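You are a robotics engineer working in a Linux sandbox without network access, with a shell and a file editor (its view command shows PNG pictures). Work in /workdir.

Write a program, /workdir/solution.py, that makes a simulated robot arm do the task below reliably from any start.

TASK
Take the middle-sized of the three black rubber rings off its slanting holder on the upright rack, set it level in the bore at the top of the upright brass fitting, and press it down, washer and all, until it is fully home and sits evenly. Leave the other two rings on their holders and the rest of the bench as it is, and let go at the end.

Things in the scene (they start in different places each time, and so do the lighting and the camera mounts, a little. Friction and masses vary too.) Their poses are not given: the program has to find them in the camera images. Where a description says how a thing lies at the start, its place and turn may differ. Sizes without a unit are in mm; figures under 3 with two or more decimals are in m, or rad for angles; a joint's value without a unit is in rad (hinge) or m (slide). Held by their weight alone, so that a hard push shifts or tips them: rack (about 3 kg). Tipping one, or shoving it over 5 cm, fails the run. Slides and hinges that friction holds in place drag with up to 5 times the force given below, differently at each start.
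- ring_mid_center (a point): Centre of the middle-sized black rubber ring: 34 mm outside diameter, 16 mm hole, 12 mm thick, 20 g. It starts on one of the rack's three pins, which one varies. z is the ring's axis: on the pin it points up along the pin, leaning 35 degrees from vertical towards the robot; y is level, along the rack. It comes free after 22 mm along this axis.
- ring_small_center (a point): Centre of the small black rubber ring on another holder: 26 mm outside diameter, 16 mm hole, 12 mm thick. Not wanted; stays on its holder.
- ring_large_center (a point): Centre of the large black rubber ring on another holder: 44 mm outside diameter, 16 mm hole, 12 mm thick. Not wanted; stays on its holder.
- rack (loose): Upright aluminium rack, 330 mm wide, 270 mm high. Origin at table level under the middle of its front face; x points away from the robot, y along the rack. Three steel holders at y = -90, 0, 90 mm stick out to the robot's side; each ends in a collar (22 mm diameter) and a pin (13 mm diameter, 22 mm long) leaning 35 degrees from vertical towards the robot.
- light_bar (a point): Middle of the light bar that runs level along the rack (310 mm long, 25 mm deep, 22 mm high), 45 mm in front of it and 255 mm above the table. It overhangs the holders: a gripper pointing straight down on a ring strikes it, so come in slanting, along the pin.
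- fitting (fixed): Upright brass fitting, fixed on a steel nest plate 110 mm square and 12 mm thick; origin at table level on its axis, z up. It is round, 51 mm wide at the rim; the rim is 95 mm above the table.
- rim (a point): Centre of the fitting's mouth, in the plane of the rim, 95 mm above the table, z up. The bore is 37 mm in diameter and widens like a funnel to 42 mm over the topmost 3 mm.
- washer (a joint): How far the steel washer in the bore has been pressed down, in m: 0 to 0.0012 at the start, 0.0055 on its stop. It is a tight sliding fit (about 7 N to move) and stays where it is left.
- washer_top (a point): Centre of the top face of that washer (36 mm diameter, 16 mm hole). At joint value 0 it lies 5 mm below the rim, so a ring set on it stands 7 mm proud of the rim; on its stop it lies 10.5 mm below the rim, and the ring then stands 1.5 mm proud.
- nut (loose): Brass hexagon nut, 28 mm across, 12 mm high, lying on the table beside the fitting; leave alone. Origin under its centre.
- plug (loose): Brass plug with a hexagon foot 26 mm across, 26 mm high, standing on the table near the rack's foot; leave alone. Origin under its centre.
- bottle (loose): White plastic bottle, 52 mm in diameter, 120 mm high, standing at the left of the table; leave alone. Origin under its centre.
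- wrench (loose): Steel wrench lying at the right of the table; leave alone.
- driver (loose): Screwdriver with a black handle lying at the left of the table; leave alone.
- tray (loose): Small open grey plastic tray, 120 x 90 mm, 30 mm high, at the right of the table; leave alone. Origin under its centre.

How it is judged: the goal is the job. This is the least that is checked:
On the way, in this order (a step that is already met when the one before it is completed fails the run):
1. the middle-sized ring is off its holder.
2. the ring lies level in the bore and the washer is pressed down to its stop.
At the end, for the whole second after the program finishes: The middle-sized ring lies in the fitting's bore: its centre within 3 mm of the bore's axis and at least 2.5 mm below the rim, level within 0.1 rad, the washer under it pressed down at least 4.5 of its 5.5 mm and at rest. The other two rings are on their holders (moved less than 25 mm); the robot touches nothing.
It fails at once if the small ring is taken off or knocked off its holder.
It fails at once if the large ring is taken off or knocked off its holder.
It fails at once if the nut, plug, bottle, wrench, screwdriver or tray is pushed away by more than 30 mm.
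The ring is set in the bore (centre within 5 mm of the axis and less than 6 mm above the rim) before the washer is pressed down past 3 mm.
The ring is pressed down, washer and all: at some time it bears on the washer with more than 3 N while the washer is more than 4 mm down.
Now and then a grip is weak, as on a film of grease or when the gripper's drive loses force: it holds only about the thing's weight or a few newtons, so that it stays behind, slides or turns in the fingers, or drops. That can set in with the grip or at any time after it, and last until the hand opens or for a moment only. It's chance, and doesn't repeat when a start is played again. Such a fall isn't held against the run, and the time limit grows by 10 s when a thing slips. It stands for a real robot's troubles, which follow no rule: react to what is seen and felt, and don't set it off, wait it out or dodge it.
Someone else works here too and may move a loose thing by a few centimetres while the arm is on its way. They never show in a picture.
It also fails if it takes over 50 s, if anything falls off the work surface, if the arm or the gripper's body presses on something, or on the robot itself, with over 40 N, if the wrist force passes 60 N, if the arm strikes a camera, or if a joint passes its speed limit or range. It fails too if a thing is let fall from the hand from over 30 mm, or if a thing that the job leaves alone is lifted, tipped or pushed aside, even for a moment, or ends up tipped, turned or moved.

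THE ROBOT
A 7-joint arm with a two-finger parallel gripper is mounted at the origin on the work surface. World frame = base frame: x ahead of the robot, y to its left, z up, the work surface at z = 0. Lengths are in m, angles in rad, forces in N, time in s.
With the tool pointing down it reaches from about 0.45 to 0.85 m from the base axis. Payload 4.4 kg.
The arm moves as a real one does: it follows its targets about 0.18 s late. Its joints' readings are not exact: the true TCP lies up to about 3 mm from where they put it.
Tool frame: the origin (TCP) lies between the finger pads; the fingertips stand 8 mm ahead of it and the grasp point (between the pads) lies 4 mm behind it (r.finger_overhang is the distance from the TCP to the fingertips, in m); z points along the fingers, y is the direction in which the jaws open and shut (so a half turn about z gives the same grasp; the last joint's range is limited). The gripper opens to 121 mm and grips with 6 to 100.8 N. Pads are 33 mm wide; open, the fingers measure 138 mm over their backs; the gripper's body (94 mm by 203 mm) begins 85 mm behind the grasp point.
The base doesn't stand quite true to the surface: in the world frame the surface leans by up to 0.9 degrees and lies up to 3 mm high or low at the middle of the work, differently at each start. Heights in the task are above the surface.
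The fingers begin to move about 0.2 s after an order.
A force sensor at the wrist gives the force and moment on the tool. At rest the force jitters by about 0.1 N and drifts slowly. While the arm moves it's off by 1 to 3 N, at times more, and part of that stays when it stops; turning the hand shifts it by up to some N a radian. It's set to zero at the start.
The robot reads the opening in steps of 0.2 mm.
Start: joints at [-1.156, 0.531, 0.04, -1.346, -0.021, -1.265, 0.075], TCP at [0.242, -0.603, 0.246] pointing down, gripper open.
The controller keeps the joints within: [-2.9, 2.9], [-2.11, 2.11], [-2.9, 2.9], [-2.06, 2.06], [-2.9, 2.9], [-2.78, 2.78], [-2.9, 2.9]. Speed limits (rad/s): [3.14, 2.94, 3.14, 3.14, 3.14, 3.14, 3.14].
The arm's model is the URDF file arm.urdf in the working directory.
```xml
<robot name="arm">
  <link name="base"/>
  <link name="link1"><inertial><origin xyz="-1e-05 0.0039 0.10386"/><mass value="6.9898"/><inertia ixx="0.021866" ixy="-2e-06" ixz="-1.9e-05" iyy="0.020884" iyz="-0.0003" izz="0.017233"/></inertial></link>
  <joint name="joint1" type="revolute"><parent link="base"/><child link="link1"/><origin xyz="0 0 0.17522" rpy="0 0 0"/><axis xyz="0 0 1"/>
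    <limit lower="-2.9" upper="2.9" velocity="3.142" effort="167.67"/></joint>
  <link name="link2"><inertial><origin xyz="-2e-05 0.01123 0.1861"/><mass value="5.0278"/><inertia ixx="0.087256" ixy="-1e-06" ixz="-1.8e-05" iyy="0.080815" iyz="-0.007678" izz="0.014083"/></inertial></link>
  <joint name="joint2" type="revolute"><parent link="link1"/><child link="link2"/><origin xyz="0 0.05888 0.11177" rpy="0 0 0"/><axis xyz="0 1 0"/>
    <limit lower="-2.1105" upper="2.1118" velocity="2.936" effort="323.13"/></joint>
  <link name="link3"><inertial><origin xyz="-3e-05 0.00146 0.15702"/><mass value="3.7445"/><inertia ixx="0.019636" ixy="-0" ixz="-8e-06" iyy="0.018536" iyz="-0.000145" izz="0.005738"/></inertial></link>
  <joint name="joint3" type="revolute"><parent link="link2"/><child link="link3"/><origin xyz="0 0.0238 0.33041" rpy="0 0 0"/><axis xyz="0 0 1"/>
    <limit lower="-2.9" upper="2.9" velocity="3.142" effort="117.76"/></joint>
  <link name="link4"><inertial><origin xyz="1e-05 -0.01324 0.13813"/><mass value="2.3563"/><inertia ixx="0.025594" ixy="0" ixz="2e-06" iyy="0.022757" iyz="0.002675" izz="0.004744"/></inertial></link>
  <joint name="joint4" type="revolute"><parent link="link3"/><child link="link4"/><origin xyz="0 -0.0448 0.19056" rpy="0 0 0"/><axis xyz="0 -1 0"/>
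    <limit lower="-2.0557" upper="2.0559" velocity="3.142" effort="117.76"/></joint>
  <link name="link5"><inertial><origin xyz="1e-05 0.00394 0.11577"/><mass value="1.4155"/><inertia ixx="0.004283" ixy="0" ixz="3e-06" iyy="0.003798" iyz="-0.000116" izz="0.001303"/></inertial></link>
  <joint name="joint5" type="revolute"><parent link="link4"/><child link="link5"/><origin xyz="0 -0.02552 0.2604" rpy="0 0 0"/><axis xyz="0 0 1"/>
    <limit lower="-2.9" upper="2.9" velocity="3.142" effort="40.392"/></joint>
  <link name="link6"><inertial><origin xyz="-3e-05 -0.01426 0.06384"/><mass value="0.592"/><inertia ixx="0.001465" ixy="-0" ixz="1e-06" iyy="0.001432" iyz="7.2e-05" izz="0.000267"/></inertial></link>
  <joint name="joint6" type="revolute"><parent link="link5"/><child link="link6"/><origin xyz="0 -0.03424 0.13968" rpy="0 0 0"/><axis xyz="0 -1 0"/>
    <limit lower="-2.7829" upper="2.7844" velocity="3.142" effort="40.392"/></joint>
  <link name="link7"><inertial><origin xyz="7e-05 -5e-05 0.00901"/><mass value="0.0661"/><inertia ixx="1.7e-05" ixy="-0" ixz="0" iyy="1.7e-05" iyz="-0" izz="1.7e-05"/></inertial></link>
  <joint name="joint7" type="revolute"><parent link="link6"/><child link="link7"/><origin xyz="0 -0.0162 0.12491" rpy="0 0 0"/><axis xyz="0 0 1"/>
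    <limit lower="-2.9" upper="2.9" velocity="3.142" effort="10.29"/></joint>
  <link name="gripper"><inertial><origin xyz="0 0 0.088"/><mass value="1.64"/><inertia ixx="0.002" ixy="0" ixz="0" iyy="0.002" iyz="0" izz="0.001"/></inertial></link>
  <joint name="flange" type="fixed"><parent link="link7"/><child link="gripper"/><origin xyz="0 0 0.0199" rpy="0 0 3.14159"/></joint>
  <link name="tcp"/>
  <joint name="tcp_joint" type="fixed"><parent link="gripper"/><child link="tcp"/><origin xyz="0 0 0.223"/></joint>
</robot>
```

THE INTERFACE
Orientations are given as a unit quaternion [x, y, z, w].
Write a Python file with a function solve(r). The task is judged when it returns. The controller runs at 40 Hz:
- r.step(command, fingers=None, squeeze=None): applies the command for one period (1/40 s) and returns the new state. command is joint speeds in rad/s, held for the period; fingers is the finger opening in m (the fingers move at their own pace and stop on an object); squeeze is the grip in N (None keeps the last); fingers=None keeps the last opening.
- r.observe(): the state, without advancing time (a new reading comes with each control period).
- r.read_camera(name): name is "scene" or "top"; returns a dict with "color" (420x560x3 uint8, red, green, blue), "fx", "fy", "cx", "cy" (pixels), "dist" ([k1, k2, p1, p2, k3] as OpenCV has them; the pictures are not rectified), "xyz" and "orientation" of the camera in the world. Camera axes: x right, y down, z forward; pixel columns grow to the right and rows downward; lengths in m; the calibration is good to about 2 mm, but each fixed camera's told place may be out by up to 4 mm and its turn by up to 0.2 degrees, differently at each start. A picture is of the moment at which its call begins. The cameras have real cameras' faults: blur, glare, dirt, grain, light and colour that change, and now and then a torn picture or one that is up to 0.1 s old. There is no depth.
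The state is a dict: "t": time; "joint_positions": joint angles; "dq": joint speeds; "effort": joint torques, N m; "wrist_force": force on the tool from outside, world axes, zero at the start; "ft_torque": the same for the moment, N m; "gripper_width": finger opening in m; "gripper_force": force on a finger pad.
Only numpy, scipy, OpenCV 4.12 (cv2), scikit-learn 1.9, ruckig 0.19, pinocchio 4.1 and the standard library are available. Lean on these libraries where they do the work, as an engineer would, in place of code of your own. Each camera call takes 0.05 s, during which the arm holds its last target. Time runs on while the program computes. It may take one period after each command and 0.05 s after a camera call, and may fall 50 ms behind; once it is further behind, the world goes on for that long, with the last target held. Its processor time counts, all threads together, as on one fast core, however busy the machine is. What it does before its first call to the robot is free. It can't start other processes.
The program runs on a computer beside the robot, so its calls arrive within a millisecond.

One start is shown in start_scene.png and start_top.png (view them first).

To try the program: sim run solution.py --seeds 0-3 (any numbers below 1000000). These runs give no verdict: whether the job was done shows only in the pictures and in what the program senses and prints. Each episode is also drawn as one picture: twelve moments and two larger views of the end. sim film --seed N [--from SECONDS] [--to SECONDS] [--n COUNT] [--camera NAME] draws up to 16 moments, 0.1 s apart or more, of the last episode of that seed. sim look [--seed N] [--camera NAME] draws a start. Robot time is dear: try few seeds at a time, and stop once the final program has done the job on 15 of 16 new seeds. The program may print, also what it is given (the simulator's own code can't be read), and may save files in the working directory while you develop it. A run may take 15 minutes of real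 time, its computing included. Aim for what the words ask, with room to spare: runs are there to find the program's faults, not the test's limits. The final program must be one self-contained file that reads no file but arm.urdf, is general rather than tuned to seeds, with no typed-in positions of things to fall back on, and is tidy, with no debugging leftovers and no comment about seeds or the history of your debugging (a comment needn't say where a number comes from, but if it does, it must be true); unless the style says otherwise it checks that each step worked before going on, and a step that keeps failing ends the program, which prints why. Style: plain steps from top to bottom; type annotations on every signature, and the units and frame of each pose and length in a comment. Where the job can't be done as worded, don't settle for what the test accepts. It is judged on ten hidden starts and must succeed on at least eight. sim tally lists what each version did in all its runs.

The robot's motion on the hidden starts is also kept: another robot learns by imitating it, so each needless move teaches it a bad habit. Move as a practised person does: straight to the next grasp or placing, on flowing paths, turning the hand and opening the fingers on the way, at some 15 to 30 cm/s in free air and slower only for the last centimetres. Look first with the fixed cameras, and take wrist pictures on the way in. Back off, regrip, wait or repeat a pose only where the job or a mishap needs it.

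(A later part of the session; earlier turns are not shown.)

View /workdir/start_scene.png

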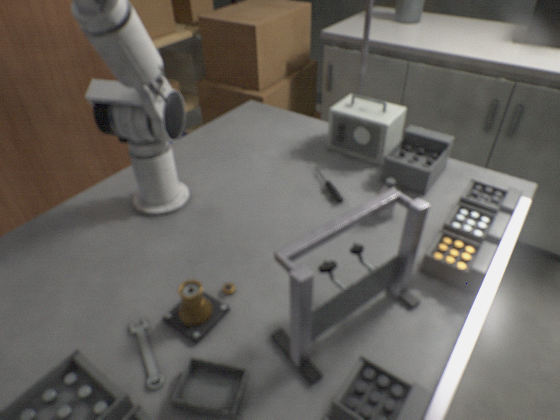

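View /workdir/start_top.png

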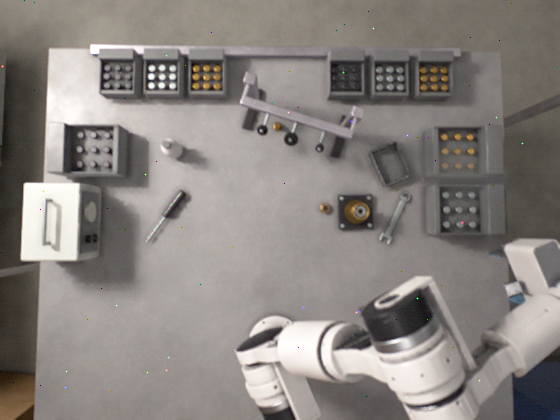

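```bash
cd /workdir; cat > solution.py <<'E'
"""Take the middle-sized ring off the rack, set it in the brass fitting and press it home.

The top camera finds the rack and the fitting to within a few millimetres. Touching and
gripping the ring shows how far the picture is off from the arm's own readings, and the same
correction is carried over to the fitting. The job's steps are in fit_ring, near the end.

Lengths are in m, angles in rad, forces in N, times in s. The frames are
  world: the robot's base;
  rack:  under the middle of the rack's front face, x away from the robot, y along the rack;
  hand:  midway between the fingertips, z along the fingers, y along the jaws' travel.
A pose is [x, y, z, yaw, tilt, elbow]: the hand's origin in the world (m), then its heading, its
lean from the vertical (wrist towards the robot) and the angle of the spare joint 3 (rad).
A leg is a pose and the speed (m/s) of the way there.
"""
from __future__ import annotations

import itertools
from dataclasses import dataclass
from typing import Any, Callable, Iterable

import cv2
import numpy as np
import pinocchio as pin
from scipy.ndimage import convolve1d
from scipy.spatial.transform import Rotation

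cv2.setNumThreads(1)
Array = np.ndarray
Leg = tuple[Array, float]
UP = np.array([0.0, 0.0, 1.0])

# The rings and the fitting (m; heights are above the table).
RING_WIDTH, RING_THICK = 0.034, 0.012
SEEN_RADII = (0.0118, 0.0145, 0.0192)  # small, middle and large ring, as their blurred outlines show
MIDDLE = 1
RIM_Z, WASHER_Z, BORE_RADIUS, HOLE_RADIUS, FUNNEL_DEPTH = 0.095, 0.0895, 0.0185, 0.008, 0.003
FITTING_PROFILE = ((0.02, 0.04), (0.045, 0.035), (0.07, 0.028), (RIM_Z, 0.026))  # height, outer radius

# The rack (m, rack frame).
PIN_WIDTH, PIN_PLAY, PIN_ABOVE_RING = 0.013, 0.0015, 0.010
PIN_LEAN = np.radians(35.0)
PIN_TILT = Rotation.from_euler("y", -PIN_LEAN).as_matrix()  # the axes of a ring on its pin
HOLDERS = np.array([[-0.0775, y, 0.110] for y in (-0.09, 0.0, 0.09)])  # the rings' centres
ORDERS = np.array(list(itertools.permutations(range(3))))  # ways to put the three sizes on the holders
BAR_FRONT, BAR_BACK, BAR_END, BAR_BOTTOM, BAR_TOP = -0.0575, -0.0325, 0.155, 0.244, 0.266
RACK_POINTS = np.array(  # what the gripper could strike: light bar, posts, feet and rings
    [[BAR_FRONT, y, z] for y in np.linspace(-BAR_END, BAR_END, 17) for z in (BAR_BOTTOM, BAR_TOP)]
    + [[x, y, z] for x in (-0.03, 0.0, 0.03) for y in (-0.165, 0.165) for z in np.linspace(0.03, 0.27, 9)]
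    + [[x, y, 0.012] for x in (-0.08, -0.055, -0.03) for y in (-0.165, -0.135, 0.135, 0.165)]
    + [[-0.095, y, z] for y in np.linspace(-0.11, 0.11, 9) for z in (0.1, 0.125)])

# The gripper (m, hand frame).
GRIPPER_BOXES = (((0, 0, -0.165), (0.047, 0.102, 0.068)),  # centre and half sizes of the body
                 ((0, 0, -0.05), (0.017, 0.04, 0.05)))  # and of the part-open fingers
SENSOR_LEVER = 0.257  # from the force sensor to the underside of a held ring

# The top camera.
CAMERA_BIAS = np.array([0.0, -0.0025, 0.0])  # m, world: where things are felt less where they show, on average
SEARCH_AREA = ((0.25, 0.85), (-0.45, 0.45))  # m, world: x and y range of the bench before the robot
EDGE_SPAN = 0.0028  # m, about a pixel: how far to each side of an edge it is sampled

# Motion.
PERIOD = 0.025  # s
ELBOW_OUT = -1.38  # rad, joint 3: with the elbow swung out the wrist can come nearest to the base
JOINT_ROOM = np.array([2.87, 2.08, 2.87, 2.044, 2.87, 2.75, 2.87])  # rad, just inside the limits
JOINT_SPEED, TURN_SPEED = 2.4, 1.0  # rad/s: of any joint; of yaw, tilt and elbow
FAST, BRISK, NEAR, SLOW = 0.28, 0.18, 0.10, 0.016  # m/s, from free air down to feeling for contact
CONTACT_FORCE = 5.0  # N
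CLEARANCE = 0.012  # m, between the gripper and the rack
SWINGS = np.radians([0, 15, -15, 30, -30, 50, -50, 70, -70, 90])  # changes of heading to try for room

# The job.
TRIES = 4
LOOK_DISTANCE = 0.06  # m from the ring, where the hand does not yet hide it from the camera
FEELING_OPENING = 0.027  # m: the fingertips pass either side of the pin and meet the ring's face
WIDE_OPENING = 0.050  # m
PRESSING_OPENING = 0.010  # m: both fingertips bear on the ring, inside the rim
CLOSING_SPEED = 0.028  # m/s, of the opening
GRIP_DEPTH = 0.0057  # m: only the ring's top half is held, so that the rest can enter the bore
LIGHT_SQUEEZE, FIRM_SQUEEZE = 6.0, 35.0  # N
PRESSING_FORCE, HARDER_FORCE = 36.0, 48.0  # N; the harder only if the washer has not slid
LEAST_TRAVEL = 0.002  # m that the washer has left to slide after the ring has been leant on it


class Failure(Exception):
    """A step that keeps failing; the message says why."""


# ---------------------------------------------------------------- geometry

def turn(yaw: float) -> Array:
    """Rotation by yaw (rad) about the vertical."""
    c, s = np.cos(yaw), np.sin(yaw)
    return np.array([[c, -s, 0.0], [s, c, 0.0], [0.0, 0.0, 1.0]])


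def hand_axes(pose: Array) -> Array:
    """The hand's axes at a pose, as columns in the world."""
    c, s = np.cos(pose[4]), np.sin(pose[4])
    return turn(pose[3]) @ np.array([[c, 0.0, s], [0.0, -1.0, 0.0], [s, 0.0, -c]])


def pose_at(point: Array, yaw: float, tilt: float = 0.0) -> Array:
    """The elbow-out pose with the hand at a point (m, world) with this heading and lean (rad)."""
    return np.array([*point, yaw, tilt, ELBOW_OUT])


def moved(pose: Array, shift: Array) -> Array:
    """A pose shifted by a vector (m, world)."""
    return pose + np.append(shift, np.zeros(3))


def circle(count: int) -> Array:
    """Unit vectors spread evenly round the xy plane, one per row."""
    angle = np.arange(count) * 2 * np.pi / count
    return np.column_stack([np.cos(angle), np.sin(angle), np.zeros(count)])


def level(xy: Array, z: float) -> Array:
    """Rows that begin with x, y (m, world) as points at height z (m)."""
    return np.column_stack([xy[:, :2], np.full(len(xy), z)])


def gap(points: Array, poses: Iterable[Array]) -> float:
    """Least distance (m) between some points (m, world) and the gripper at any of the poses."""
    local = np.vstack([(points - pose[:3]) @ hand_axes(pose) for pose in poses])  # m, hand frame
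    return min(np.linalg.norm((np.abs(local - centre) - half).clip(0), axis=1).min() for centre, half in GRIPPER_BOXES)


@dataclass
class Rack:
    pose: Array  # x, y (m) and yaw (rad) in the world
    order: Array  # size of the ring on each holder

    @property
    def axes(self) -> Array:
        """The rack's axes, as columns in the world."""
        return turn(self.pose[2])

    @property
    def pin_axis(self) -> Array:
        """Unit vector up along the pins (world)."""
        return self.axes @ PIN_TILT[:, 2]

    @property
    def ring(self) -> Array:
        """Centre of the middle-sized ring on its holder (m, world)."""
        return self.to_world(HOLDERS[list(self.order).index(MIDDLE)])

    @property
    def points(self) -> Array:
        """The parts that the gripper could strike (m, world)."""
        return self.to_world(RACK_POINTS)

    def to_world(self, points: Array) -> Array:
        """Points (m) from the rack frame into the world."""
        return points @ self.axes.T + np.append(self.pose[:2], 0.0)


# ---------------------------------------------------------------- seeing

class Picture:
    """The median of a few frames of the top camera, addressed by world points (m)."""

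    def __init__(self, r: Any, count: int) -> None:
        frames = [r.read_camera("top") for _ in range(count)]
        first = frames[0]
        lens = np.array([[first["fx"], 0, first["cx"]], [0, first["fy"], first["cy"]], [0, 0, 1]])
        to_camera = Rotation.from_quat(first["orientation"]).as_matrix().T
        self.eye = np.asarray(first["xyz"]) + CAMERA_BIAS  # m, world
        self.matrix = lens @ np.column_stack([to_camera, -to_camera @ self.eye])
        colour = np.sort([frame["color"] for frame in frames], axis=0)[count // 2]
        if np.any(first["dist"]):
            colour = cv2.undistort(colour, lens, np.asarray(first["dist"]))
        colour = cv2.GaussianBlur(colour.astype(np.float32), (0, 0), 0.6)
        red, green, blue = (layer / np.median(layer[::8, ::8]) for layer in cv2.split(colour))
        self.shade = np.log((red + 2 * green + blue) / 4 + 0.1)  # layer of brightness
        self.brass = (red - blue) / (red + blue + 0.2)  # layer of yellowness

    def in_line(self, points: Array, z: float) -> Array:
        """Points (m, world) slid along their lines of sight to height z (m)."""
        return self.eye + (points - self.eye) * (z - self.eye[2]) / (points[:, 2:] - self.eye[2])

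    def at(self, layer: Array, points: Array) -> Array:
        """A layer's values where points (m, world; last axis x, y, z) show."""
        pixels = points.reshape(-1, 3) @ self.matrix[:, :3].T + self.matrix[:, 3]
        pixels = (pixels[:, :2] / pixels[:, 2:]).astype(np.float32).reshape(-1, points.shape[-2], 2)
        values = cv2.remap(layer, pixels, None, cv2.INTER_CUBIC, borderMode=cv2.BORDER_REPLICATE)
        return values.reshape(points.shape[:-1])

    def rise(self, layer: Array, centres: Array, outline: Array, outward: Array) -> Array:
        """How much a layer rises outwards along an outline (m, world axes) laid round each centre (m, world)."""
        points = centres[..., None, :] + outline
        return self.at(layer, points + EDGE_SPAN * outward) - self.at(layer, points - EDGE_SPAN * outward)

    def spots(self, layer: Array, z: float, inner: float, outer: float, count: int) -> Array:
        """Points (m, world) at height z (m) round which a layer rises most from radius inner to outer (m)."""
        cell = 0.003  # m
        (x0, x1), (y0, y1) = SEARCH_AREA
        size = (int((x1 - x0) / cell), int((y1 - y0) / cell))
        to_image = self.matrix @ np.array([[cell, 0, x0], [0, cell, y0], [0, 0, z], [0, 0, 1]])
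        plan = cv2.warpPerspective(layer, to_image, size, flags=cv2.INTER_LINEAR | cv2.WARP_INVERSE_MAP)
        middle = (np.array(size) - 1) / 2
        rise = np.array([cv2.getRectSubPix(plan, size, tuple(middle + way * outer / cell))
                         - cv2.getRectSubPix(plan, size, tuple(middle + way * inner / cell))
                         for way in circle(12)[:, :2]])
        even_rise = rise.mean(axis=0) - rise.std(axis=0)
        rows, columns = np.nonzero(even_rise == cv2.dilate(even_rise, np.ones((9, 9))))
        best = np.argsort(-even_rise[rows, columns])[:count]
        return level(np.column_stack([x0 + cell * columns[best], y0 + cell * rows[best]]), z)


def climb(score: Callable[[Array], Array], start: Array, steps: Array) -> tuple[Array, float]:
    """Maximise a score, which takes rows of guesses, on ever finer grids round start."""
    offsets = np.array(list(itertools.product((-1, 0, 1), repeat=len(start)))) * steps
    for scale in (1, 1, 0.5, 0.5, 0.25, 0.12, 0.06):
        guesses = start + scale * offsets
        scores = score(guesses)
        start = guesses[np.argmax(scores)]
    return start, float(scores.max())


def find_rim(picture: Picture) -> Array | None:
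    """Centre of the fitting's rim (m, world), from the grey washer in the brass and its dark hole."""
    ways = circle(24)

    def score(xy: Array) -> Array:
        bore = picture.rise(picture.brass, level(xy, WASHER_Z), BORE_RADIUS * ways, ways)
        hole = picture.rise(picture.shade, level(xy, WASHER_Z), HOLE_RADIUS * ways, ways)
        return np.sqrt(bore.mean(axis=1).clip(0) * hole.mean(axis=1).clip(0))

    spots = picture.spots(picture.brass, RIM_Z, 0.012, 0.023, 4)  # radii (m) on the washer and on the rim
    xy, contrast = max((climb(score, spot[:2], np.full(2, 0.002)) for spot in spots), key=lambda fit: fit[1])
    return np.append(xy, RIM_Z) if contrast > 0.08 else None


def ring_contrast(picture: Picture, centres: Array, axes: Array, radius: float) -> Array:
    """How well a dark ring of this radius (m) and these axes fits at each centre (m, world); up to 1."""
    ways = circle(20) @ axes.swapaxes(-1, -2)
    facing = np.sum(ways * (picture.eye - centres)[..., None, :], axis=-1, keepdims=True)
    outline = radius * ways - np.tanh(10 * facing) * RING_THICK / 2 * axes[..., None, :, 2]
    return np.tanh(picture.rise(picture.shade, centres, outline, ways) / 0.6).mean(axis=-1)


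def rings_contrast(picture: Picture, poses: Array, orders: Array) -> Array:
    """How well the three rings fit each rack pose (rows) in each order (columns); up to 3."""
    turns = Rotation.from_euler("z", poses[:, 2:]).as_matrix()
    centres = level(poses, 0.0)[:, None] + HOLDERS @ turns.swapaxes(1, 2)  # m, world
    fits = {(holder, size): ring_contrast(picture, centres[:, holder], turns @ PIN_TILT, SEEN_RADII[size])
            for holder, size in {pair for order in orders for pair in enumerate(order)}}
    return np.column_stack([sum(fits[pair] for pair in enumerate(order)) for order in orders])


def bar_contrast(picture: Picture, poses: Array) -> Array:
    """How well the bright light bar fits each rack pose (x, y in m, yaw in rad; world); up to 1."""
    along = np.linspace(-0.13, 0.13, 14)  # m, rack frame, as are the front, back and end edges
    edges = np.array([[BAR_FRONT, y, BAR_TOP - 0.005] for y in along] + [[BAR_BACK, y, BAR_TOP] for y in along[::2]]
                     + [[x, y, BAR_TOP] for y in (-BAR_END, BAR_END) for x in (-0.05, -0.045, -0.04)])
    outward = np.repeat([[-1.0, 0, 0], [1.0, 0, 0], [0, -1.0, 0], [0, 1.0, 0]], (14, 7, 3, 3), axis=0)
    turns = Rotation.from_euler("z", poses[:, 2:]).as_matrix().swapaxes(1, 2)
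    return -np.tanh(picture.rise(picture.shade, level(poses, 0.0), edges @ turns, outward @ turns) / 0.3).mean(axis=1)


def rack_contrast(picture: Picture, rack: Rack) -> float:
    """How well a rack's rings and light bar fit the picture; up to 4."""
    poses = rack.pose[None]
    return float(rings_contrast(picture, poses, rack.order[None])[0, 0] + bar_contrast(picture, poses)[0])


def holder_contrast(picture: Picture, rack: Rack) -> float:
    """How well the middle-sized ring shows on its holder; up to 1."""
    return float(ring_contrast(picture, rack.ring[None], rack.axes @ PIN_TILT, SEEN_RADII[MIDDLE])[0])


def fit_rack(picture: Picture, guesses: Array, orders: Array) -> Rack:
    """The rack that fits best near one of the guessed poses (x, y in m, yaw in rad; world)."""
    def score(poses: Array, bar_weight: float) -> Array:
        return rings_contrast(picture, poses, orders).max(axis=1) + bar_weight * bar_contrast(picture, poses)

    guesses = guesses[np.argsort(-bar_contrast(picture, guesses))[:150]]
    rough = guesses[np.argmax(score(guesses, 1.0))]
    pose, _ = climb(lambda poses: score(poses, 0.25), rough, np.array([0.002, 0.002, 0.012]))
    return Rack(pose, orders[np.argmax(rings_contrast(picture, pose[None], orders))])


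def find_rack(picture: Picture) -> Rack | None:
    """The rack and the order of its rings: any dark round spot may be a ring on any holder."""
    spots = picture.spots(picture.shade, HOLDERS[0, 2], 0.010, 0.025, 12)  # radii (m) on and outside any ring
    guesses = [np.column_stack([(spots - turn(yaw) @ holder)[:, :2], np.full(len(spots), yaw)])
               for holder in HOLDERS for yaw in np.radians(np.arange(-50, 51, 2))]
    rack = fit_rack(picture, np.vstack(guesses), ORDERS)
    return rack if rack_contrast(picture, rack) > 0.7 else None


def refind_rack(picture: Picture, rack: Rack) -> Rack:
    """The rack within a few centimetres of where it was."""
    shifts = np.arange(-0.06, 0.061, 0.005)  # m, world
    grid = np.stack(np.meshgrid(shifts, shifts, np.radians(np.arange(-15, 16, 2.5))), axis=-1).reshape(-1, 3)
    return fit_rack(picture, rack.pose + grid, rack.order[None])


@dataclass
class Scene:
    first: Picture  # the bench before anything was touched
    rack: Rack  # as last seen
    rack_contrast: float  # how well the rack showed at first
    ring_contrast: float  # how well the middle-sized ring showed on its holder at first
    rim: Array  # m, world: centre of the fitting's rim, as seen
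    correction: Array  # m, world, level: where the ring was felt less where it was seen


def survey(r: Any) -> Scene:
    """Find the rack, its rings and the fitting."""
    for _ in range(TRIES):
        picture = Picture(r, 3)
        rack, rim = find_rack(picture), find_rim(picture)
        if rack is not None and rim is not None:
            return Scene(picture, rack, rack_contrast(picture, rack), holder_contrast(picture, rack), rim, np.zeros(3))
    raise Failure("the top camera does not show the " + ("rack" if rack is None else "fitting"))


def rack_has_moved(r: Any, scene: Scene) -> bool:
    """Look at the rack again and, if someone has shifted it, note its new place."""
    if rack_contrast(Picture(r, 1), scene.rack) > 0.65 * scene.rack_contrast:
        return False
    picture = Picture(r, 3)  # the single frame may have been torn
    seen = refind_rack(picture, scene.rack)
    if rack_contrast(picture, seen) < rack_contrast(picture, scene.rack) + 0.3:
        return False
    print(f"the rack has moved by {1000 * np.linalg.norm(seen.ring - scene.rack.ring):.0f} mm")
    scene.rack = seen
    return True


def ring_is_on_holder(r: Any, scene: Scene) -> bool:
    """Whether the middle-sized ring shows on its holder, wherever the rack now is."""
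    rack_has_moved(r, scene)
    return holder_contrast(Picture(r, 3), scene.rack) > scene.ring_contrast / 3


def find_loose_ring(picture: Picture, scene: Scene, arm_bearing: float) -> Array | None:
    """Centre of the top face (m, world) of a ring that has come to lie on the table or the fitting.

    The arm, which has dark parts of its own, covers the bench left of arm_bearing (rad, round the base).
    """
    body, around = 0.011 * circle(20), 0.022 * circle(20)  # m, world axes: on the ring and just outside it

    def fit(spot: Array) -> tuple[Array, float]:
        xy, _ = climb(lambda guesses: ring_contrast(picture, level(guesses, spot[2]), np.eye(3), SEEN_RADII[MIDDLE]),
                      spot[:2], np.full(2, 0.003))
        centre = np.append(xy, spot[2])  # m, world
        shade = picture.at(picture.shade, centre + body)
        darker_than_around = np.percentile(picture.at(picture.shade, centre + around) - shade, 20)
        darker_than_before = np.median(scene.first.at(scene.first.shade, centre + body) - shade)
        return centre + RING_THICK / 2 * UP, min(darker_than_around, darker_than_before)

    # Spots in line with the fitting's rim or with a holder are not on the table.
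    raised = picture.in_line(np.vstack([scene.rim, scene.rack.to_world(HOLDERS)]), RING_THICK / 2)  # m, world
    spots = picture.spots(picture.shade - scene.first.shade, RING_THICK / 2, 0.011, 0.023, 12)
    on_table = spots[np.all(np.linalg.norm(spots[:, None] - raised, axis=2) > [0.03, 0.015, 0.015, 0.015], axis=1)]
    fits = [fit(spot) for spot in [scene.rim, *on_table] if np.arctan2(spot[1], spot[0]) < arm_bearing]
    face, darkness = max(fits, key=lambda found: found[1], default=(None, 0.0))
    return face if darkness > 0.12 else None


# ---------------------------------------------------------------- moving

def path(start: Array, legs: list[Leg], blend: float) -> Array:
    """One pose per period from the start pose along the legs, with corners rounded over blend (s)."""
    poses, times = [start], [0.0]
    for pose, speed in legs:
        change = pose - poses[-1]
        times.append(times[-1] + max(np.linalg.norm(change[:3]) / speed, np.abs(change[3:]).max() / TURN_SPEED, 1e-6))
        poses.append(pose)
    ticks = np.arange(-blend / 2, times[-1] + blend / 2 + PERIOD, PERIOD)
    cornered = np.column_stack([np.interp(ticks, times, values) for values in np.transpose(poses)])
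    window = np.hanning(2 * int(blend / PERIOD / 2) + 3)[1:-1]
    return convolve1d(cornered, window / window.sum(), axis=0, mode="nearest")


class Arm:
    """Drives the hand through poses and keeps the latest readings."""

    def __init__(self, r: Any) -> None:
        self.r = r
        self.model = pin.buildModelFromUrdf("arm.urdf")
        tcp = self.model.frames[self.model.getFrameId("tcp")]
        tips = tcp.placement * pin.SE3(np.eye(3), r.finger_overhang * UP)
        self.hand = self.model.addFrame(pin.Frame("hand", tcp.parentJoint, tips, pin.FrameType.OP_FRAME))
        self.data = self.model.createData()
        self.state = r.observe()
        self.joints = np.array(self.state["joint_positions"])  # rad, as commanded
        self.pose = self.pose_of(self.joints)  # as commanded
        self.opening = self.width  # m, as commanded
        self.squeeze = LIGHT_SQUEEZE  # N
        self.wrenches = [np.zeros(6)] * 12  # N and N m, world axes, one per period

    def pose_of(self, joints: Array) -> Array:
        """The pose at these joint angles (rad)."""
        pin.framesForwardKinematics(self.model, self.data, joints)
        hand = self.data.oMf[self.hand]
        yaw = np.arctan2(hand.rotation[0, 1], -hand.rotation[1, 1])
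        tilt = np.arctan2(hand.rotation[2, 0], -hand.rotation[2, 2])
        return np.array([*hand.translation, yaw, tilt, joints[2]])

    def joints_for(self, pose: Array, near: Array) -> Array:
        """Joint angles (rad) for a pose, by Newton's method from the angles near (rad)."""
        joints, free, axes = near.copy(), [0, 1, 3, 4, 5, 6], hand_axes(pose)
        joints[2] = pose[5]
        for _ in range(25):
            jacobian = pin.computeFrameJacobian(self.model, self.data, joints, self.hand, pin.LOCAL_WORLD_ALIGNED)[:, free]
            hand = pin.updateFramePlacement(self.model, self.data, self.hand)
            error = np.append(pose[:3] - hand.translation, pin.log3(axes @ hand.rotation.T))
            if np.abs(error).max() < 1e-6:
                break
            step = np.linalg.solve(jacobian.T @ jacobian + 1e-5 * np.eye(6), jacobian.T @ error)
            joints[free] += step / max(1.0, np.abs(step).max() / 0.4)
        return joints

    def reaches(self, pose: Array) -> bool:
        """Whether an elbow-out pose lies inside the joints' ranges, with a little to spare."""
        elbow_out = np.array([np.arctan2(pose[1], pose[0]) + 0.7, 1.1, ELBOW_OUT, -1.9, 1.65, -1.2, -1.2])  # rad
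        joints = self.joints_for(pose, elbow_out)
        return bool(np.all(np.abs(joints) < JOINT_ROOM - 0.012) and np.allclose(self.pose_of(joints)[:3], pose[:3], atol=1e-4))

    @property
    def actual(self) -> Array:
        """The pose that the joints' readings give; it trails the commanded one."""
        return self.pose_of(np.asarray(self.state["joint_positions"]))

    @property
    def width(self) -> float:
        """The fingers' opening as read (m)."""
        return float(self.state["gripper_width"])

    def holds_ring(self) -> bool:
        """Whether the opening is that of the middle-sized ring, which gives a little when squeezed."""
        return -0.006 < self.width - RING_WIDTH < 0.003  # m

    def wrench(self, periods: int) -> Array:
        """Force (N) and moment (N m) on the hand in world axes, averaged over the latest periods."""
        return np.mean(self.wrenches[-periods:], axis=0)

    def wrench_before(self) -> Array:
        """Force (N) and moment (N m) in world axes a moment ago: the zero for a contact just felt."""
        return np.mean(self.wrenches[-12:-4], axis=0)

    def jolt(self) -> Array:
        """The force that has just come on (N, world)."""
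        return (self.wrench(1) - self.wrench_before())[:3]

    def bumped(self) -> bool:
        """Whether the force has just jumped by more than the sensor's error in motion."""
        return bool(np.linalg.norm(self.jolt()) > CONTACT_FORCE)

    def at_height(self, rise: float) -> Array:
        """The commanded pose, but rise (m) above the height that the hand is really at."""
        return moved(self.pose, (self.actual[2] + rise - self.pose[2]) * UP)

    def step(self, pose: Array) -> None:
        """Command a pose for one period."""
        speeds = (np.clip(self.joints_for(pose, self.joints), -JOINT_ROOM, JOINT_ROOM) - self.joints) / PERIOD
        speeds /= max(1.0, np.abs(speeds).max() / JOINT_SPEED)
        self.state = self.r.step(speeds, fingers=self.opening, squeeze=self.squeeze)
        self.joints = self.joints + speeds * PERIOD
        self.pose = pose
        self.wrenches.append(np.append(self.state["wrist_force"], self.state["ft_torque"]))

    def hold(self, seconds: float) -> None:
        """Keep the commanded pose."""
        for _ in range(round(seconds / PERIOD)):
            self.step(self.pose)

    def stop(self) -> None:
        """Take the commanded pose back to where the hand is."""
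        self.step(np.append(self.actual[:3], self.pose[3:]))

    def follow(self, poses: Array, until: Callable[[], bool] | None = None) -> bool:
        """Command one pose per period; True if until() cut that short."""
        for pose in poses:
            self.step(pose)
            if until is not None and until():
                return True
        return False

    def move(self, legs: list[Leg], blend: float, until: Callable[[], bool] | None = None) -> bool:
        """Go along the legs in one flowing move, rounded over blend (s); True if until() cut that short."""
        return self.follow(path(self.pose, legs, blend), until)


# ---------------------------------------------------------------- taking the ring

@dataclass
class Grasp:
    level_tilt: float  # rad: the hand's tilt at which the ring lies level
    offset: Array  # m, hand frame: centre of the ring's top face
    way_out: list[Leg]  # takes the ring clear of where it was gripped


def facing_pose(arm: Arm, rack: Rack) -> Array:
    """The pose with the fingertips on the face of the ring on its holder.

    The hand points along the pin if the elbow's range allows it. Nearer the base it stands as
    much steeper as it must, and a little towards the robot to keep clear of the light bar.
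    """
    face = rack.ring + RING_THICK / 2 * rack.pin_axis  # m, world
    for tilt in np.radians(np.arange(35, 9, -1)):
        set_back = 0.018 * (PIN_LEAN - tilt)  # m, across the ring's face
        pose = pose_at(face - set_back * rack.axes @ PIN_TILT[:, 0], rack.pose[2], tilt)
        if all(arm.reaches(moved(pose, along * rack.pin_axis)) for along in (-0.012, LOOK_DISTANCE)):  # m
            return pose
    raise Failure("the ring is out of the arm's reach")


def way_to_holder(start: Array, target: Array, axis: Array) -> Array:
    """Poses from the start pose down along the pin's axis (world) to the target pose, and slowly past it."""
    legs = [(moved(target, along * axis), speed) for along, speed in ((0.055, BRISK), (0.012, NEAR), (-0.013, SLOW))]  # m
    lead_in = 0.13  # m along the pin
    if np.linalg.norm((target - start)[:3]) < lead_in:
        return path(start, legs, 0.4)
    above = pose_at(target[:3] + lead_in * axis, target[3], 0.7 * target[4])
    midway = start + 0.65 * (above - start)
    midway[4:] = 0.3 * above[4], ELBOW_OUT  # the elbow must be out before the hand can lean far
    return path(start, [(midway, FAST), (above, FAST), *legs], 0.6)


def back_off_holder(arm: Arm, rack: Rack) -> None:
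    """Draw back along the pin until the camera sees the holder."""
    arm.stop()
    along = (arm.pose[:3] - rack.ring) @ rack.pin_axis  # m
    arm.move([(moved(arm.pose, (LOOK_DISTANCE + 0.02 - along) * rack.pin_axis), BRISK)], 0.3)


def touch_ring_on_holder(arm: Arm, scene: Scene) -> tuple[Array, Array]:
    """Come in along the pin until the fingertips meet the ring; the poses aimed at and reached."""
    arm.opening, arm.squeeze = FEELING_OPENING, LIGHT_SQUEEZE
    for _ in range(TRIES):
        target, axis = facing_pose(arm, scene.rack), scene.rack.pin_axis
        poses = way_to_holder(arm.pose, target, axis)
        look = np.argmax(np.linalg.norm((poses - target)[:, :3], axis=1) < LOOK_DISTANCE)
        arm.follow(poses[:look])
        if rack_has_moved(arm.r, scene):
            continue
        touched = arm.follow(poses[look:], until=arm.bumped)
        along = (arm.actual - target)[:3] @ axis  # m above the face as seen
        if touched and along < 0.018:
            return target, moved(target, along * axis)
        print("the fingertips did not meet the ring where it was seen")
        back_off_holder(arm, scene.rack)
    raise Failure("cannot find the ring on its holder by touch")


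def close_gently(arm: Arm) -> None:
    """Close slowly; if one finger meets the ring or pin first, centre the hand rather than shove the rack."""
    jaws = hand_axes(arm.pose)[:, 1]  # unit vector, world
    arm.squeeze = LIGHT_SQUEEZE
    for tick in range(round(3.0 / PERIOD)):
        if arm.opening == 0.0 or arm.width - arm.opening > 0.0095:  # m: more than the fingers' delay, so they are held
            break
        arm.opening = max(0.0, arm.opening - CLOSING_SPEED * PERIOD)
        arm.step(arm.pose)
        if tick < 8:  # the fingers have not begun to move, and the arm is coming to rest
            unloaded = arm.wrench(3)
        push = (arm.wrench(1) - unloaded)[:3] @ jaws  # N
        if abs(push) > 1.3:
            met = RING_WIDTH - 2 * PIN_PLAY if arm.width > RING_WIDTH - 0.002 else PIN_WIDTH  # m
            off_centre = np.sign(push) * (arm.width - met) / 2  # m
            arm.move([(moved(arm.pose, off_centre * jaws), NEAR)], 0.05)
            arm.hold(0.2)
    arm.opening = 0.0


def grip(arm: Arm, touch: Array, axis: Array, depth: float) -> bool:
    """From the pose that touches the ring's face, reach depth (m) down its axis (world) and grip it."""
    arm.opening = WIDE_OPENING
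    arm.step(moved(touch, 0.001 * axis))  # m: lets the fingertips slide apart freely
    arm.hold(0.2)
    if arm.move([(moved(touch, -depth * axis), 0.04)], 0.15, until=lambda: arm.jolt()[2] > 2 * CONTACT_FORCE):
        arm.stop()
    close_gently(arm)
    if not arm.holds_ring():
        print(f"the fingers closed to {1000 * arm.width:.0f} mm, which is not the ring's width")
        return False
    arm.squeeze = FIRM_SQUEEZE
    arm.hold(0.1)
    return True


def take_from_holder(arm: Arm, scene: Scene) -> Grasp | None:
    """Grip the ring on its pin, and learn from that how far the picture is off."""
    target, touch = touch_ring_on_holder(arm, scene)
    rack, axis = scene.rack, scene.rack.pin_axis
    gripped = grip(arm, touch, axis, GRIP_DEPTH)
    if not gripped and abs(arm.width - PIN_WIDTH) < 0.003:  # m: the touch was on the pin's tip
        gripped = grip(arm, arm.pose, axis, PIN_ABOVE_RING)
    if not gripped:
        arm.opening = WIDE_OPENING
        arm.hold(0.3)
        return None
    correction = (arm.pose - target)[:3] + GRIP_DEPTH * axis  # m, world
    scene.correction = correction * [1, 1, 0]
    face = rack.ring + RING_THICK / 2 * axis + correction  # m, world
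    way_out = [(moved(arm.pose, along * axis), speed) for along, speed in ((0.02, 0.07), (0.055, BRISK))]  # m, m/s
    return Grasp(arm.pose[4] - PIN_LEAN, (face - arm.pose[:3]) @ hand_axes(arm.pose), way_out)


def way_down(start: Array, target: Array, short: float) -> list[Leg]:
    """Legs from a start pose high above the bench down along the hand, to short (m) of the target pose."""
    back = -hand_axes(target)[:, 2]  # unit vector, world
    over = moved(target, 0.12 * back)  # m
    over[2] = max(over[2], start[2] - 0.08)  # m: stays high on the way across
    return [(over, FAST), (moved(target, 0.05 * back), BRISK), (moved(target, short * back), NEAR)]


def loose_ring_pose(arm: Arm, scene: Scene, seen: Array) -> Array:
    """A pose on a fallen ring's top face (as seen; m, world) that leaves room for the gripper."""
    on_table = seen[2] < RIM_Z / 2
    obstacles, swings = scene.rack.points, SWINGS  # m, world; rad
    if on_table:
        obstacles = np.vstack([obstacles, *(level(scene.rim + radius * circle(16), z) for z, radius in FITTING_PROFILE)])
    else:  # a ring that leans on the rim is set level by jaws that close along its slope
        swings = sorted(SWINGS, key=lambda swing: abs((seen - scene.rim) @ turn(scene.rack.pose[2] + swing)[:, 0]))
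    under_fingers = np.array([[x, y, 0] for x in (-0.016, 0, 0.016) for y in (-0.036, -0.026, 0.026, 0.036)])  # m, hand frame
    for tilt, swing in itertools.product(np.radians([0, 10, 20]), swings):
        pose = pose_at(seen + scene.correction, scene.rack.pose[2] + swing, tilt)
        if on_table and scene.first.at(scene.first.brass, seen + under_fingers @ turn(pose[3]).T).max() > 0.2:
            continue  # the nut or the plug lies there
        if gap(obstacles, np.linspace(way_down(arm.pose, pose, 0.0)[0][0], pose, 8)) > CLEARANCE / 2 and arm.reaches(pose):
            return pose
    raise Failure("the ring has fallen where the gripper cannot get at it")


def take_loose_ring(arm: Arm, scene: Scene, seen: Array) -> Grasp | None:
    """Grip a fallen ring, given its top face as seen (m, world)."""
    target = loose_ring_pose(arm, scene, seen)
    tilt, back = target[4], -hand_axes(target)[:, 2]  # rad; unit vector, world
    arm.opening, arm.squeeze = FEELING_OPENING, LIGHT_SQUEEZE
    legs = [*way_down(arm.pose, target, 0.02), (moved(target, -0.015 * UP), SLOW)]  # m
    if not arm.move(legs, 0.4, until=lambda: arm.pose[2] < target[2] + 0.04 and arm.bumped()):
        return None
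    depth = GRIP_DEPTH + 0.006 * np.tan(tilt)  # m: a slanting fingertip meets the ring's edge first
    if not grip(arm, moved(target, (arm.actual - target)[2] * UP), UP, depth):
        return None
    rise = RIM_Z + 0.05 - arm.pose[2]  # m, to carrying height
    way_out = [(moved(arm.pose, 0.015 * UP), NEAR), (moved(arm.pose, rise / back[2] * back), BRISK)]
    return Grasp(tilt, np.array([0.0, 0.0, -GRIP_DEPTH]), way_out)


# ---------------------------------------------------------------- fitting the ring

def seating_pose(arm: Arm, scene: Scene, grasp: Grasp) -> Array:
    """The pose that rests the ring on the washer: level and with the present heading, if there is room."""
    face = scene.rim + scene.correction + 0.0065 * UP  # m, world: the ring stands that proud of the rim
    for swing, spared in itertools.product(SWINGS, np.radians([0, 3, 6, 9])):
        tilt = np.sign(grasp.level_tilt) * max(0.0, abs(grasp.level_tilt) - spared)  # rad
        pose = pose_at(face, arm.pose[3] + swing, tilt)
        pose = moved(pose, -hand_axes(pose) @ grasp.offset)
        if gap(scene.rack.points, [pose, moved(pose, 0.04 * UP), pose_at(face, pose[3])]) > CLEARANCE and arm.reaches(pose):
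            return pose
    raise Failure("there is no room for the gripper at the fitting")


def carry(arm: Arm, scene: Scene, grasp: Grasp) -> bool:
    """Take the ring over to the fitting and lower it until it touches. False if it is lost on the way."""
    seat = seating_pose(arm, scene, grasp)
    descent = [(moved(seat, height * UP), speed) for height, speed in ((0.05, FAST), (0.014, NEAR), (-0.015, SLOW))]  # m
    clear, above, detour = grasp.way_out[-1][0], descent[0][0], []
    if gap(scene.rack.points, np.linspace(clear, above, 12)[3:]) < CLEARANCE:  # go round the rack's end
        ahead = scene.rack.axes[:, 0]  # unit vector, world
        free_lane = scene.rack.to_world(np.array([-0.16, 0.0, 0.0]))  # m: far enough before the rack
        detour = [(moved(above, 0.02 * UP - max(0.0, (above[:3] - free_lane) @ ahead) * ahead), FAST)]

    def lost_or_landed() -> bool:
        return not arm.holds_ring() or (np.linalg.norm((arm.pose - seat)[:3]) < 0.02 and arm.bumped())  # m

    if not arm.move(grasp.way_out + detour + descent, 0.35, until=lost_or_landed):
        raise Failure("the ring met nothing where the fitting was seen")
    return arm.holds_ring()


def seat_ring(arm: Arm) -> None:
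    """While the ring bears on one side, ease it away from that side until it is felt to be in the bore."""
    unloaded = arm.wrench_before()
    first_height = arm.actual[2]  # m, world
    for _ in range(TRIES):
        arm.step(arm.at_height(-0.0012))  # m: the arm's spring then leans on it with about 10 N
        arm.hold(0.175)
        force, moment = np.split(arm.wrench(6) - unloaded, 2)  # N and N m, world axes
        moment -= np.cross(SENSOR_LEVER * hand_axes(arm.pose)[:, 2], force)
        contact = np.cross(UP, moment) / max(force[2], 3.0)  # m, world axes: from the ring's centre to where it bears
        bears_evenly = force[2] > 7.0 and np.linalg.norm(contact) < 0.006
        if bears_evenly or arm.actual[2] < first_height - FUNNEL_DEPTH or not arm.holds_ring():
            return

        away, lifted = -contact / np.linalg.norm(contact), arm.at_height(0.0008)  # m
        arm.move([(lifted, 0.04), (moved(lifted, 0.003 * away), 0.03)], 0.1)  # m: the ring's play in the bore
        arm.hold(0.22)
        if (arm.wrench(3) - unloaded)[:3] @ away < -1.3:  # N: it has met the bore's far wall, so it is inside
            arm.move([(moved(arm.pose, -0.0015 * away - 0.001 * UP), 0.03)], 0.1)  # m: back to the middle
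            return
        arm.move([(moved(arm.pose, -0.01 * UP), SLOW)], 0.1, until=lambda: (arm.wrench(1) - unloaded)[2] > CONTACT_FORCE)
    print("the ring still bears on one side; pressing will show whether it is in")


def let_go(arm: Arm, grasp: Grasp) -> float:
    """Open the fingers and stand the hand upright just above the ring; the height of its top face (m, world)."""
    arm.step(arm.at_height(0.0))
    face = arm.pose[:3] + hand_axes(arm.pose) @ grasp.offset  # m, world
    arm.opening = RING_WIDTH + 0.008  # m
    arm.hold(0.15)
    arm.move([(pose_at(face + 0.006 * UP, arm.pose[3]), 0.06)], 0.15)  # m, m/s
    return face[2]


def press(arm: Arm, highest: float, lowest: float) -> bool:
    """Press on the ring, whose face lies between two heights (m, world). True if the washer slid to a stop."""
    arm.opening = PRESSING_OPENING
    arm.hold(0.25)
    unloaded, force = arm.wrench(4), PRESSING_FORCE  # N
    start, heights = None, []  # m, world: where the fingertips met the ring, and where they have been
    for _ in range(round(8.0 / PERIOD)):
        load = (arm.wrench(1) - unloaded)[2]  # N
        heights.append(arm.actual[2])
        if start is None and load > 3.0:
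            start = min(heights[-1], highest)
        if start is None and heights[-1] < lowest or load > 3.0 and arm.width > PRESSING_OPENING + 0.008:
            print("the fingertips did not come down on the ring's face")
            return False
        if load > force - 3.5 and heights[-10:][0] - heights[-1] < 0.0001:  # m in a quarter second: at rest
            travel = start - heights[-1]  # m
            print(f"pressed the ring {1000 * travel:.1f} mm down to a stop, with {load:.0f} N")
            if travel > LEAST_TRAVEL or force == HARDER_FORCE:
                return travel > LEAST_TRAVEL
            force = HARDER_FORCE
        sinking = np.clip(0.00035 * (force - load), -0.005, SLOW)  # m/s
        arm.step(moved(arm.pose, -sinking * PERIOD * UP))
    print("the ring did not come to a stop")
    return False


def lift_off(arm: Arm) -> None:
    """Raise the hand clear of the fitting."""
    arm.move([(moved(arm.pose, 0.06 * UP), BRISK)], 0.3)  # m


def press_fallen_ring(arm: Arm, scene: Scene, seen: Array) -> bool:
    """Press a ring that already lies in the bore, given its top face as seen (m, world)."""
    target = pose_at(seen + scene.correction, arm.pose[3])
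    arm.opening = PRESSING_OPENING
    if arm.move(way_down(arm.pose, target, 0.015), 0.4, until=lambda: arm.pose[2] < target[2] + 0.05 and arm.bumped()):
        return False
    return press(arm, target[2] + 0.008, target[2] - 0.01)  # m


def find_lost_ring(arm: Arm, scene: Scene) -> Array | None:
    """Get out of the camera's way; the fallen ring's top face as seen (m, world), or None if it is on its holder."""
    if np.linalg.norm(arm.pose[:3] - scene.rack.ring) < LOOK_DISTANCE:
        back_off_holder(arm, scene.rack)
        if ring_is_on_holder(arm.r, scene):
            return None
    raised = pose_at(arm.pose[:3] + 0.06 * (UP + scene.rack.pin_axis), arm.pose[3])  # m: up and back from the rack
    legs = [(moved(arm.pose, 0.02 * UP), BRISK), (raised, FAST)]
    for swing in (0.7, 1.1):  # rad round the base, to the elbow's side
        bearing = np.arctan2(raised[1], raised[0]) + swing
        aside = pose_at(turn(bearing) @ [0.45, 0.0, 0.30], raised[3])  # m, world: higher than the rack
        arm.move([*legs, (aside, FAST)], 0.5)
        if ring_is_on_holder(arm.r, scene):
            return None
        seen, legs = find_loose_ring(Picture(arm.r, 3), scene, bearing - 0.2), []
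        if seen is not None:
            return seen
    raise Failure("the ring is lost: it is neither on its holder nor lying flat in view")


def fit_ring(arm: Arm, scene: Scene) -> None:
    """Take, carry, seat and press the ring; after a mishap, find it and go on from where it lies."""
    loose = None  # m, world: the ring's top face as seen, once it has been lost off its holder
    for _ in range(TRIES):
        grasp = take_from_holder(arm, scene) if loose is None else take_loose_ring(arm, scene, loose)
        if grasp is not None and carry(arm, scene, grasp):
            seat_ring(arm)
            face_height = let_go(arm, grasp)  # m, world
            if press(arm, face_height, face_height - 0.009):
                lift_off(arm)
                return

        print("the ring is not where it should be; looking for it")
        loose = find_lost_ring(arm, scene)
        if loose is not None and np.linalg.norm((loose - scene.rim)[:2]) < 0.003:  # m: it lies in the bore
            home = press_fallen_ring(arm, scene, loose)
            lift_off(arm)
            if home:
                return
            raise Failure("the ring lies in the bore, but the washer was not felt to slide home")
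    raise Failure(f"the ring is still not home after {TRIES} tries")


def solve(r: Any) -> None:
    """Do the job, or print why it could not be done."""
    arm = Arm(r)
    try:
        fit_ring(arm, survey(r))
        print("done: the ring is home")
    except Failure as failure:
        print("stopped:", failure)
E
cat > dev/inj.py <<'E'

# dev only: faults injected to exercise the recovery paths
MODE=open('dev/mode').read().split()
_survey=survey
def survey(r):
    s=_survey(r)
    if 'shift' in MODE: s.rack=Rack(s.rack.pose+[-.02,.025,.05],s.rack.order)
    return s
_carry=carry;_n=[0]
def carry(arm,scene,grasp):
    print('DBG corr',(scene.correction@scene.rack.axes*1e3).round(1),'tilt',round(np.degrees(arm.pose[4])),arm.state['t'])
    _n[0]+=1
    if 'drop' in MODE and _n[0]==1:
        st=arm.step;k=[0]
        def step(p):
            k[0]+=1
            if k[0]==int(MODE[MODE.index('drop')+1]): arm.opening=.04
            st(p)
        arm.step=step
    return _carry(arm,scene,grasp)
_flr=find_loose_ring
def find_loose_ring(p,scene,b):
    s=_flr(p,scene,b);print('DBG loose',s,None if s is None else ((s-scene.rack.to_world(np.zeros(3)))@scene.rack.axes).round(3));return s
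E
cat solution.py dev/inj.py dev/log.py > dev/run.py; cp solution.py dev/m.py; echo none > dev/mode; sim run dev/run.py --seeds 1; echo shift drop 28 > dev/mode;  sim run dev/run.py --seeds 8,9
```

```text
seed 1: ran (14.0 s)
  peaks (forces smoothed over 0.04 s; joint_speed as a share of its limit): {'wrist_N': 22.88, 'joint_speed': 0.41}
  printed:
    DBG corr [-0.7 -8.4  0. ] tilt 35 6.9
    the ring is not where it should be; looking for it
    the rack has moved by 28 mm
    the rack has moved by 25 mm
    DBG loose None None
    DBG loose None None
    stopped: the ring is lost: it is neither on its holder nor lying flat in view
    dev/logs/0.4118.pkl
seed 1 drawn, picture: /workdir/pics/film_24_1.png
1 run
seed 8: ran (12.2 s)
  peaks (forces smoothed over 0.04 s; joint_speed as a share of its limit): {'wrist_N': 14.15, 'joint_speed': 0.37}
  printed:
    the rack has moved by 30 mm
    DBG corr [ 1.9 -0.   0. ] tilt 32 7.45
    the ring is not where it should be; looking for it
    DBG loose [0.583   0.09564 0.012  ] [-0.076  0.049  0.012]
    stopped: the ring has fallen where the gripper cannot get at it
    dev/logs/0.4432.pkl
seed 9: ran (13.87 s)
  peaks (forces smoothed over 0.04 s; joint_speed as a share of its limit): {'wrist_N': 15.34, 'joint_speed': 0.38}
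  printed:
    the rack has moved by 33 mm
    DBG corr [ 0.4 -0.1  0. ] tilt 29 9.175
    the ring is not where it should be; looking for it
    DBG loose [0.56332 0.00225 0.012  ] [-0.059  0.072  0.012]
    stopped: the ring has fallen where the gripper cannot get at it
    dev/logs/0.4218.pkl
seed 8 drawn, picture: /workdir/pics/film_26_8.png
seed 9 drawn, picture: /workdir/pics/film_26_9.png
2 run
```

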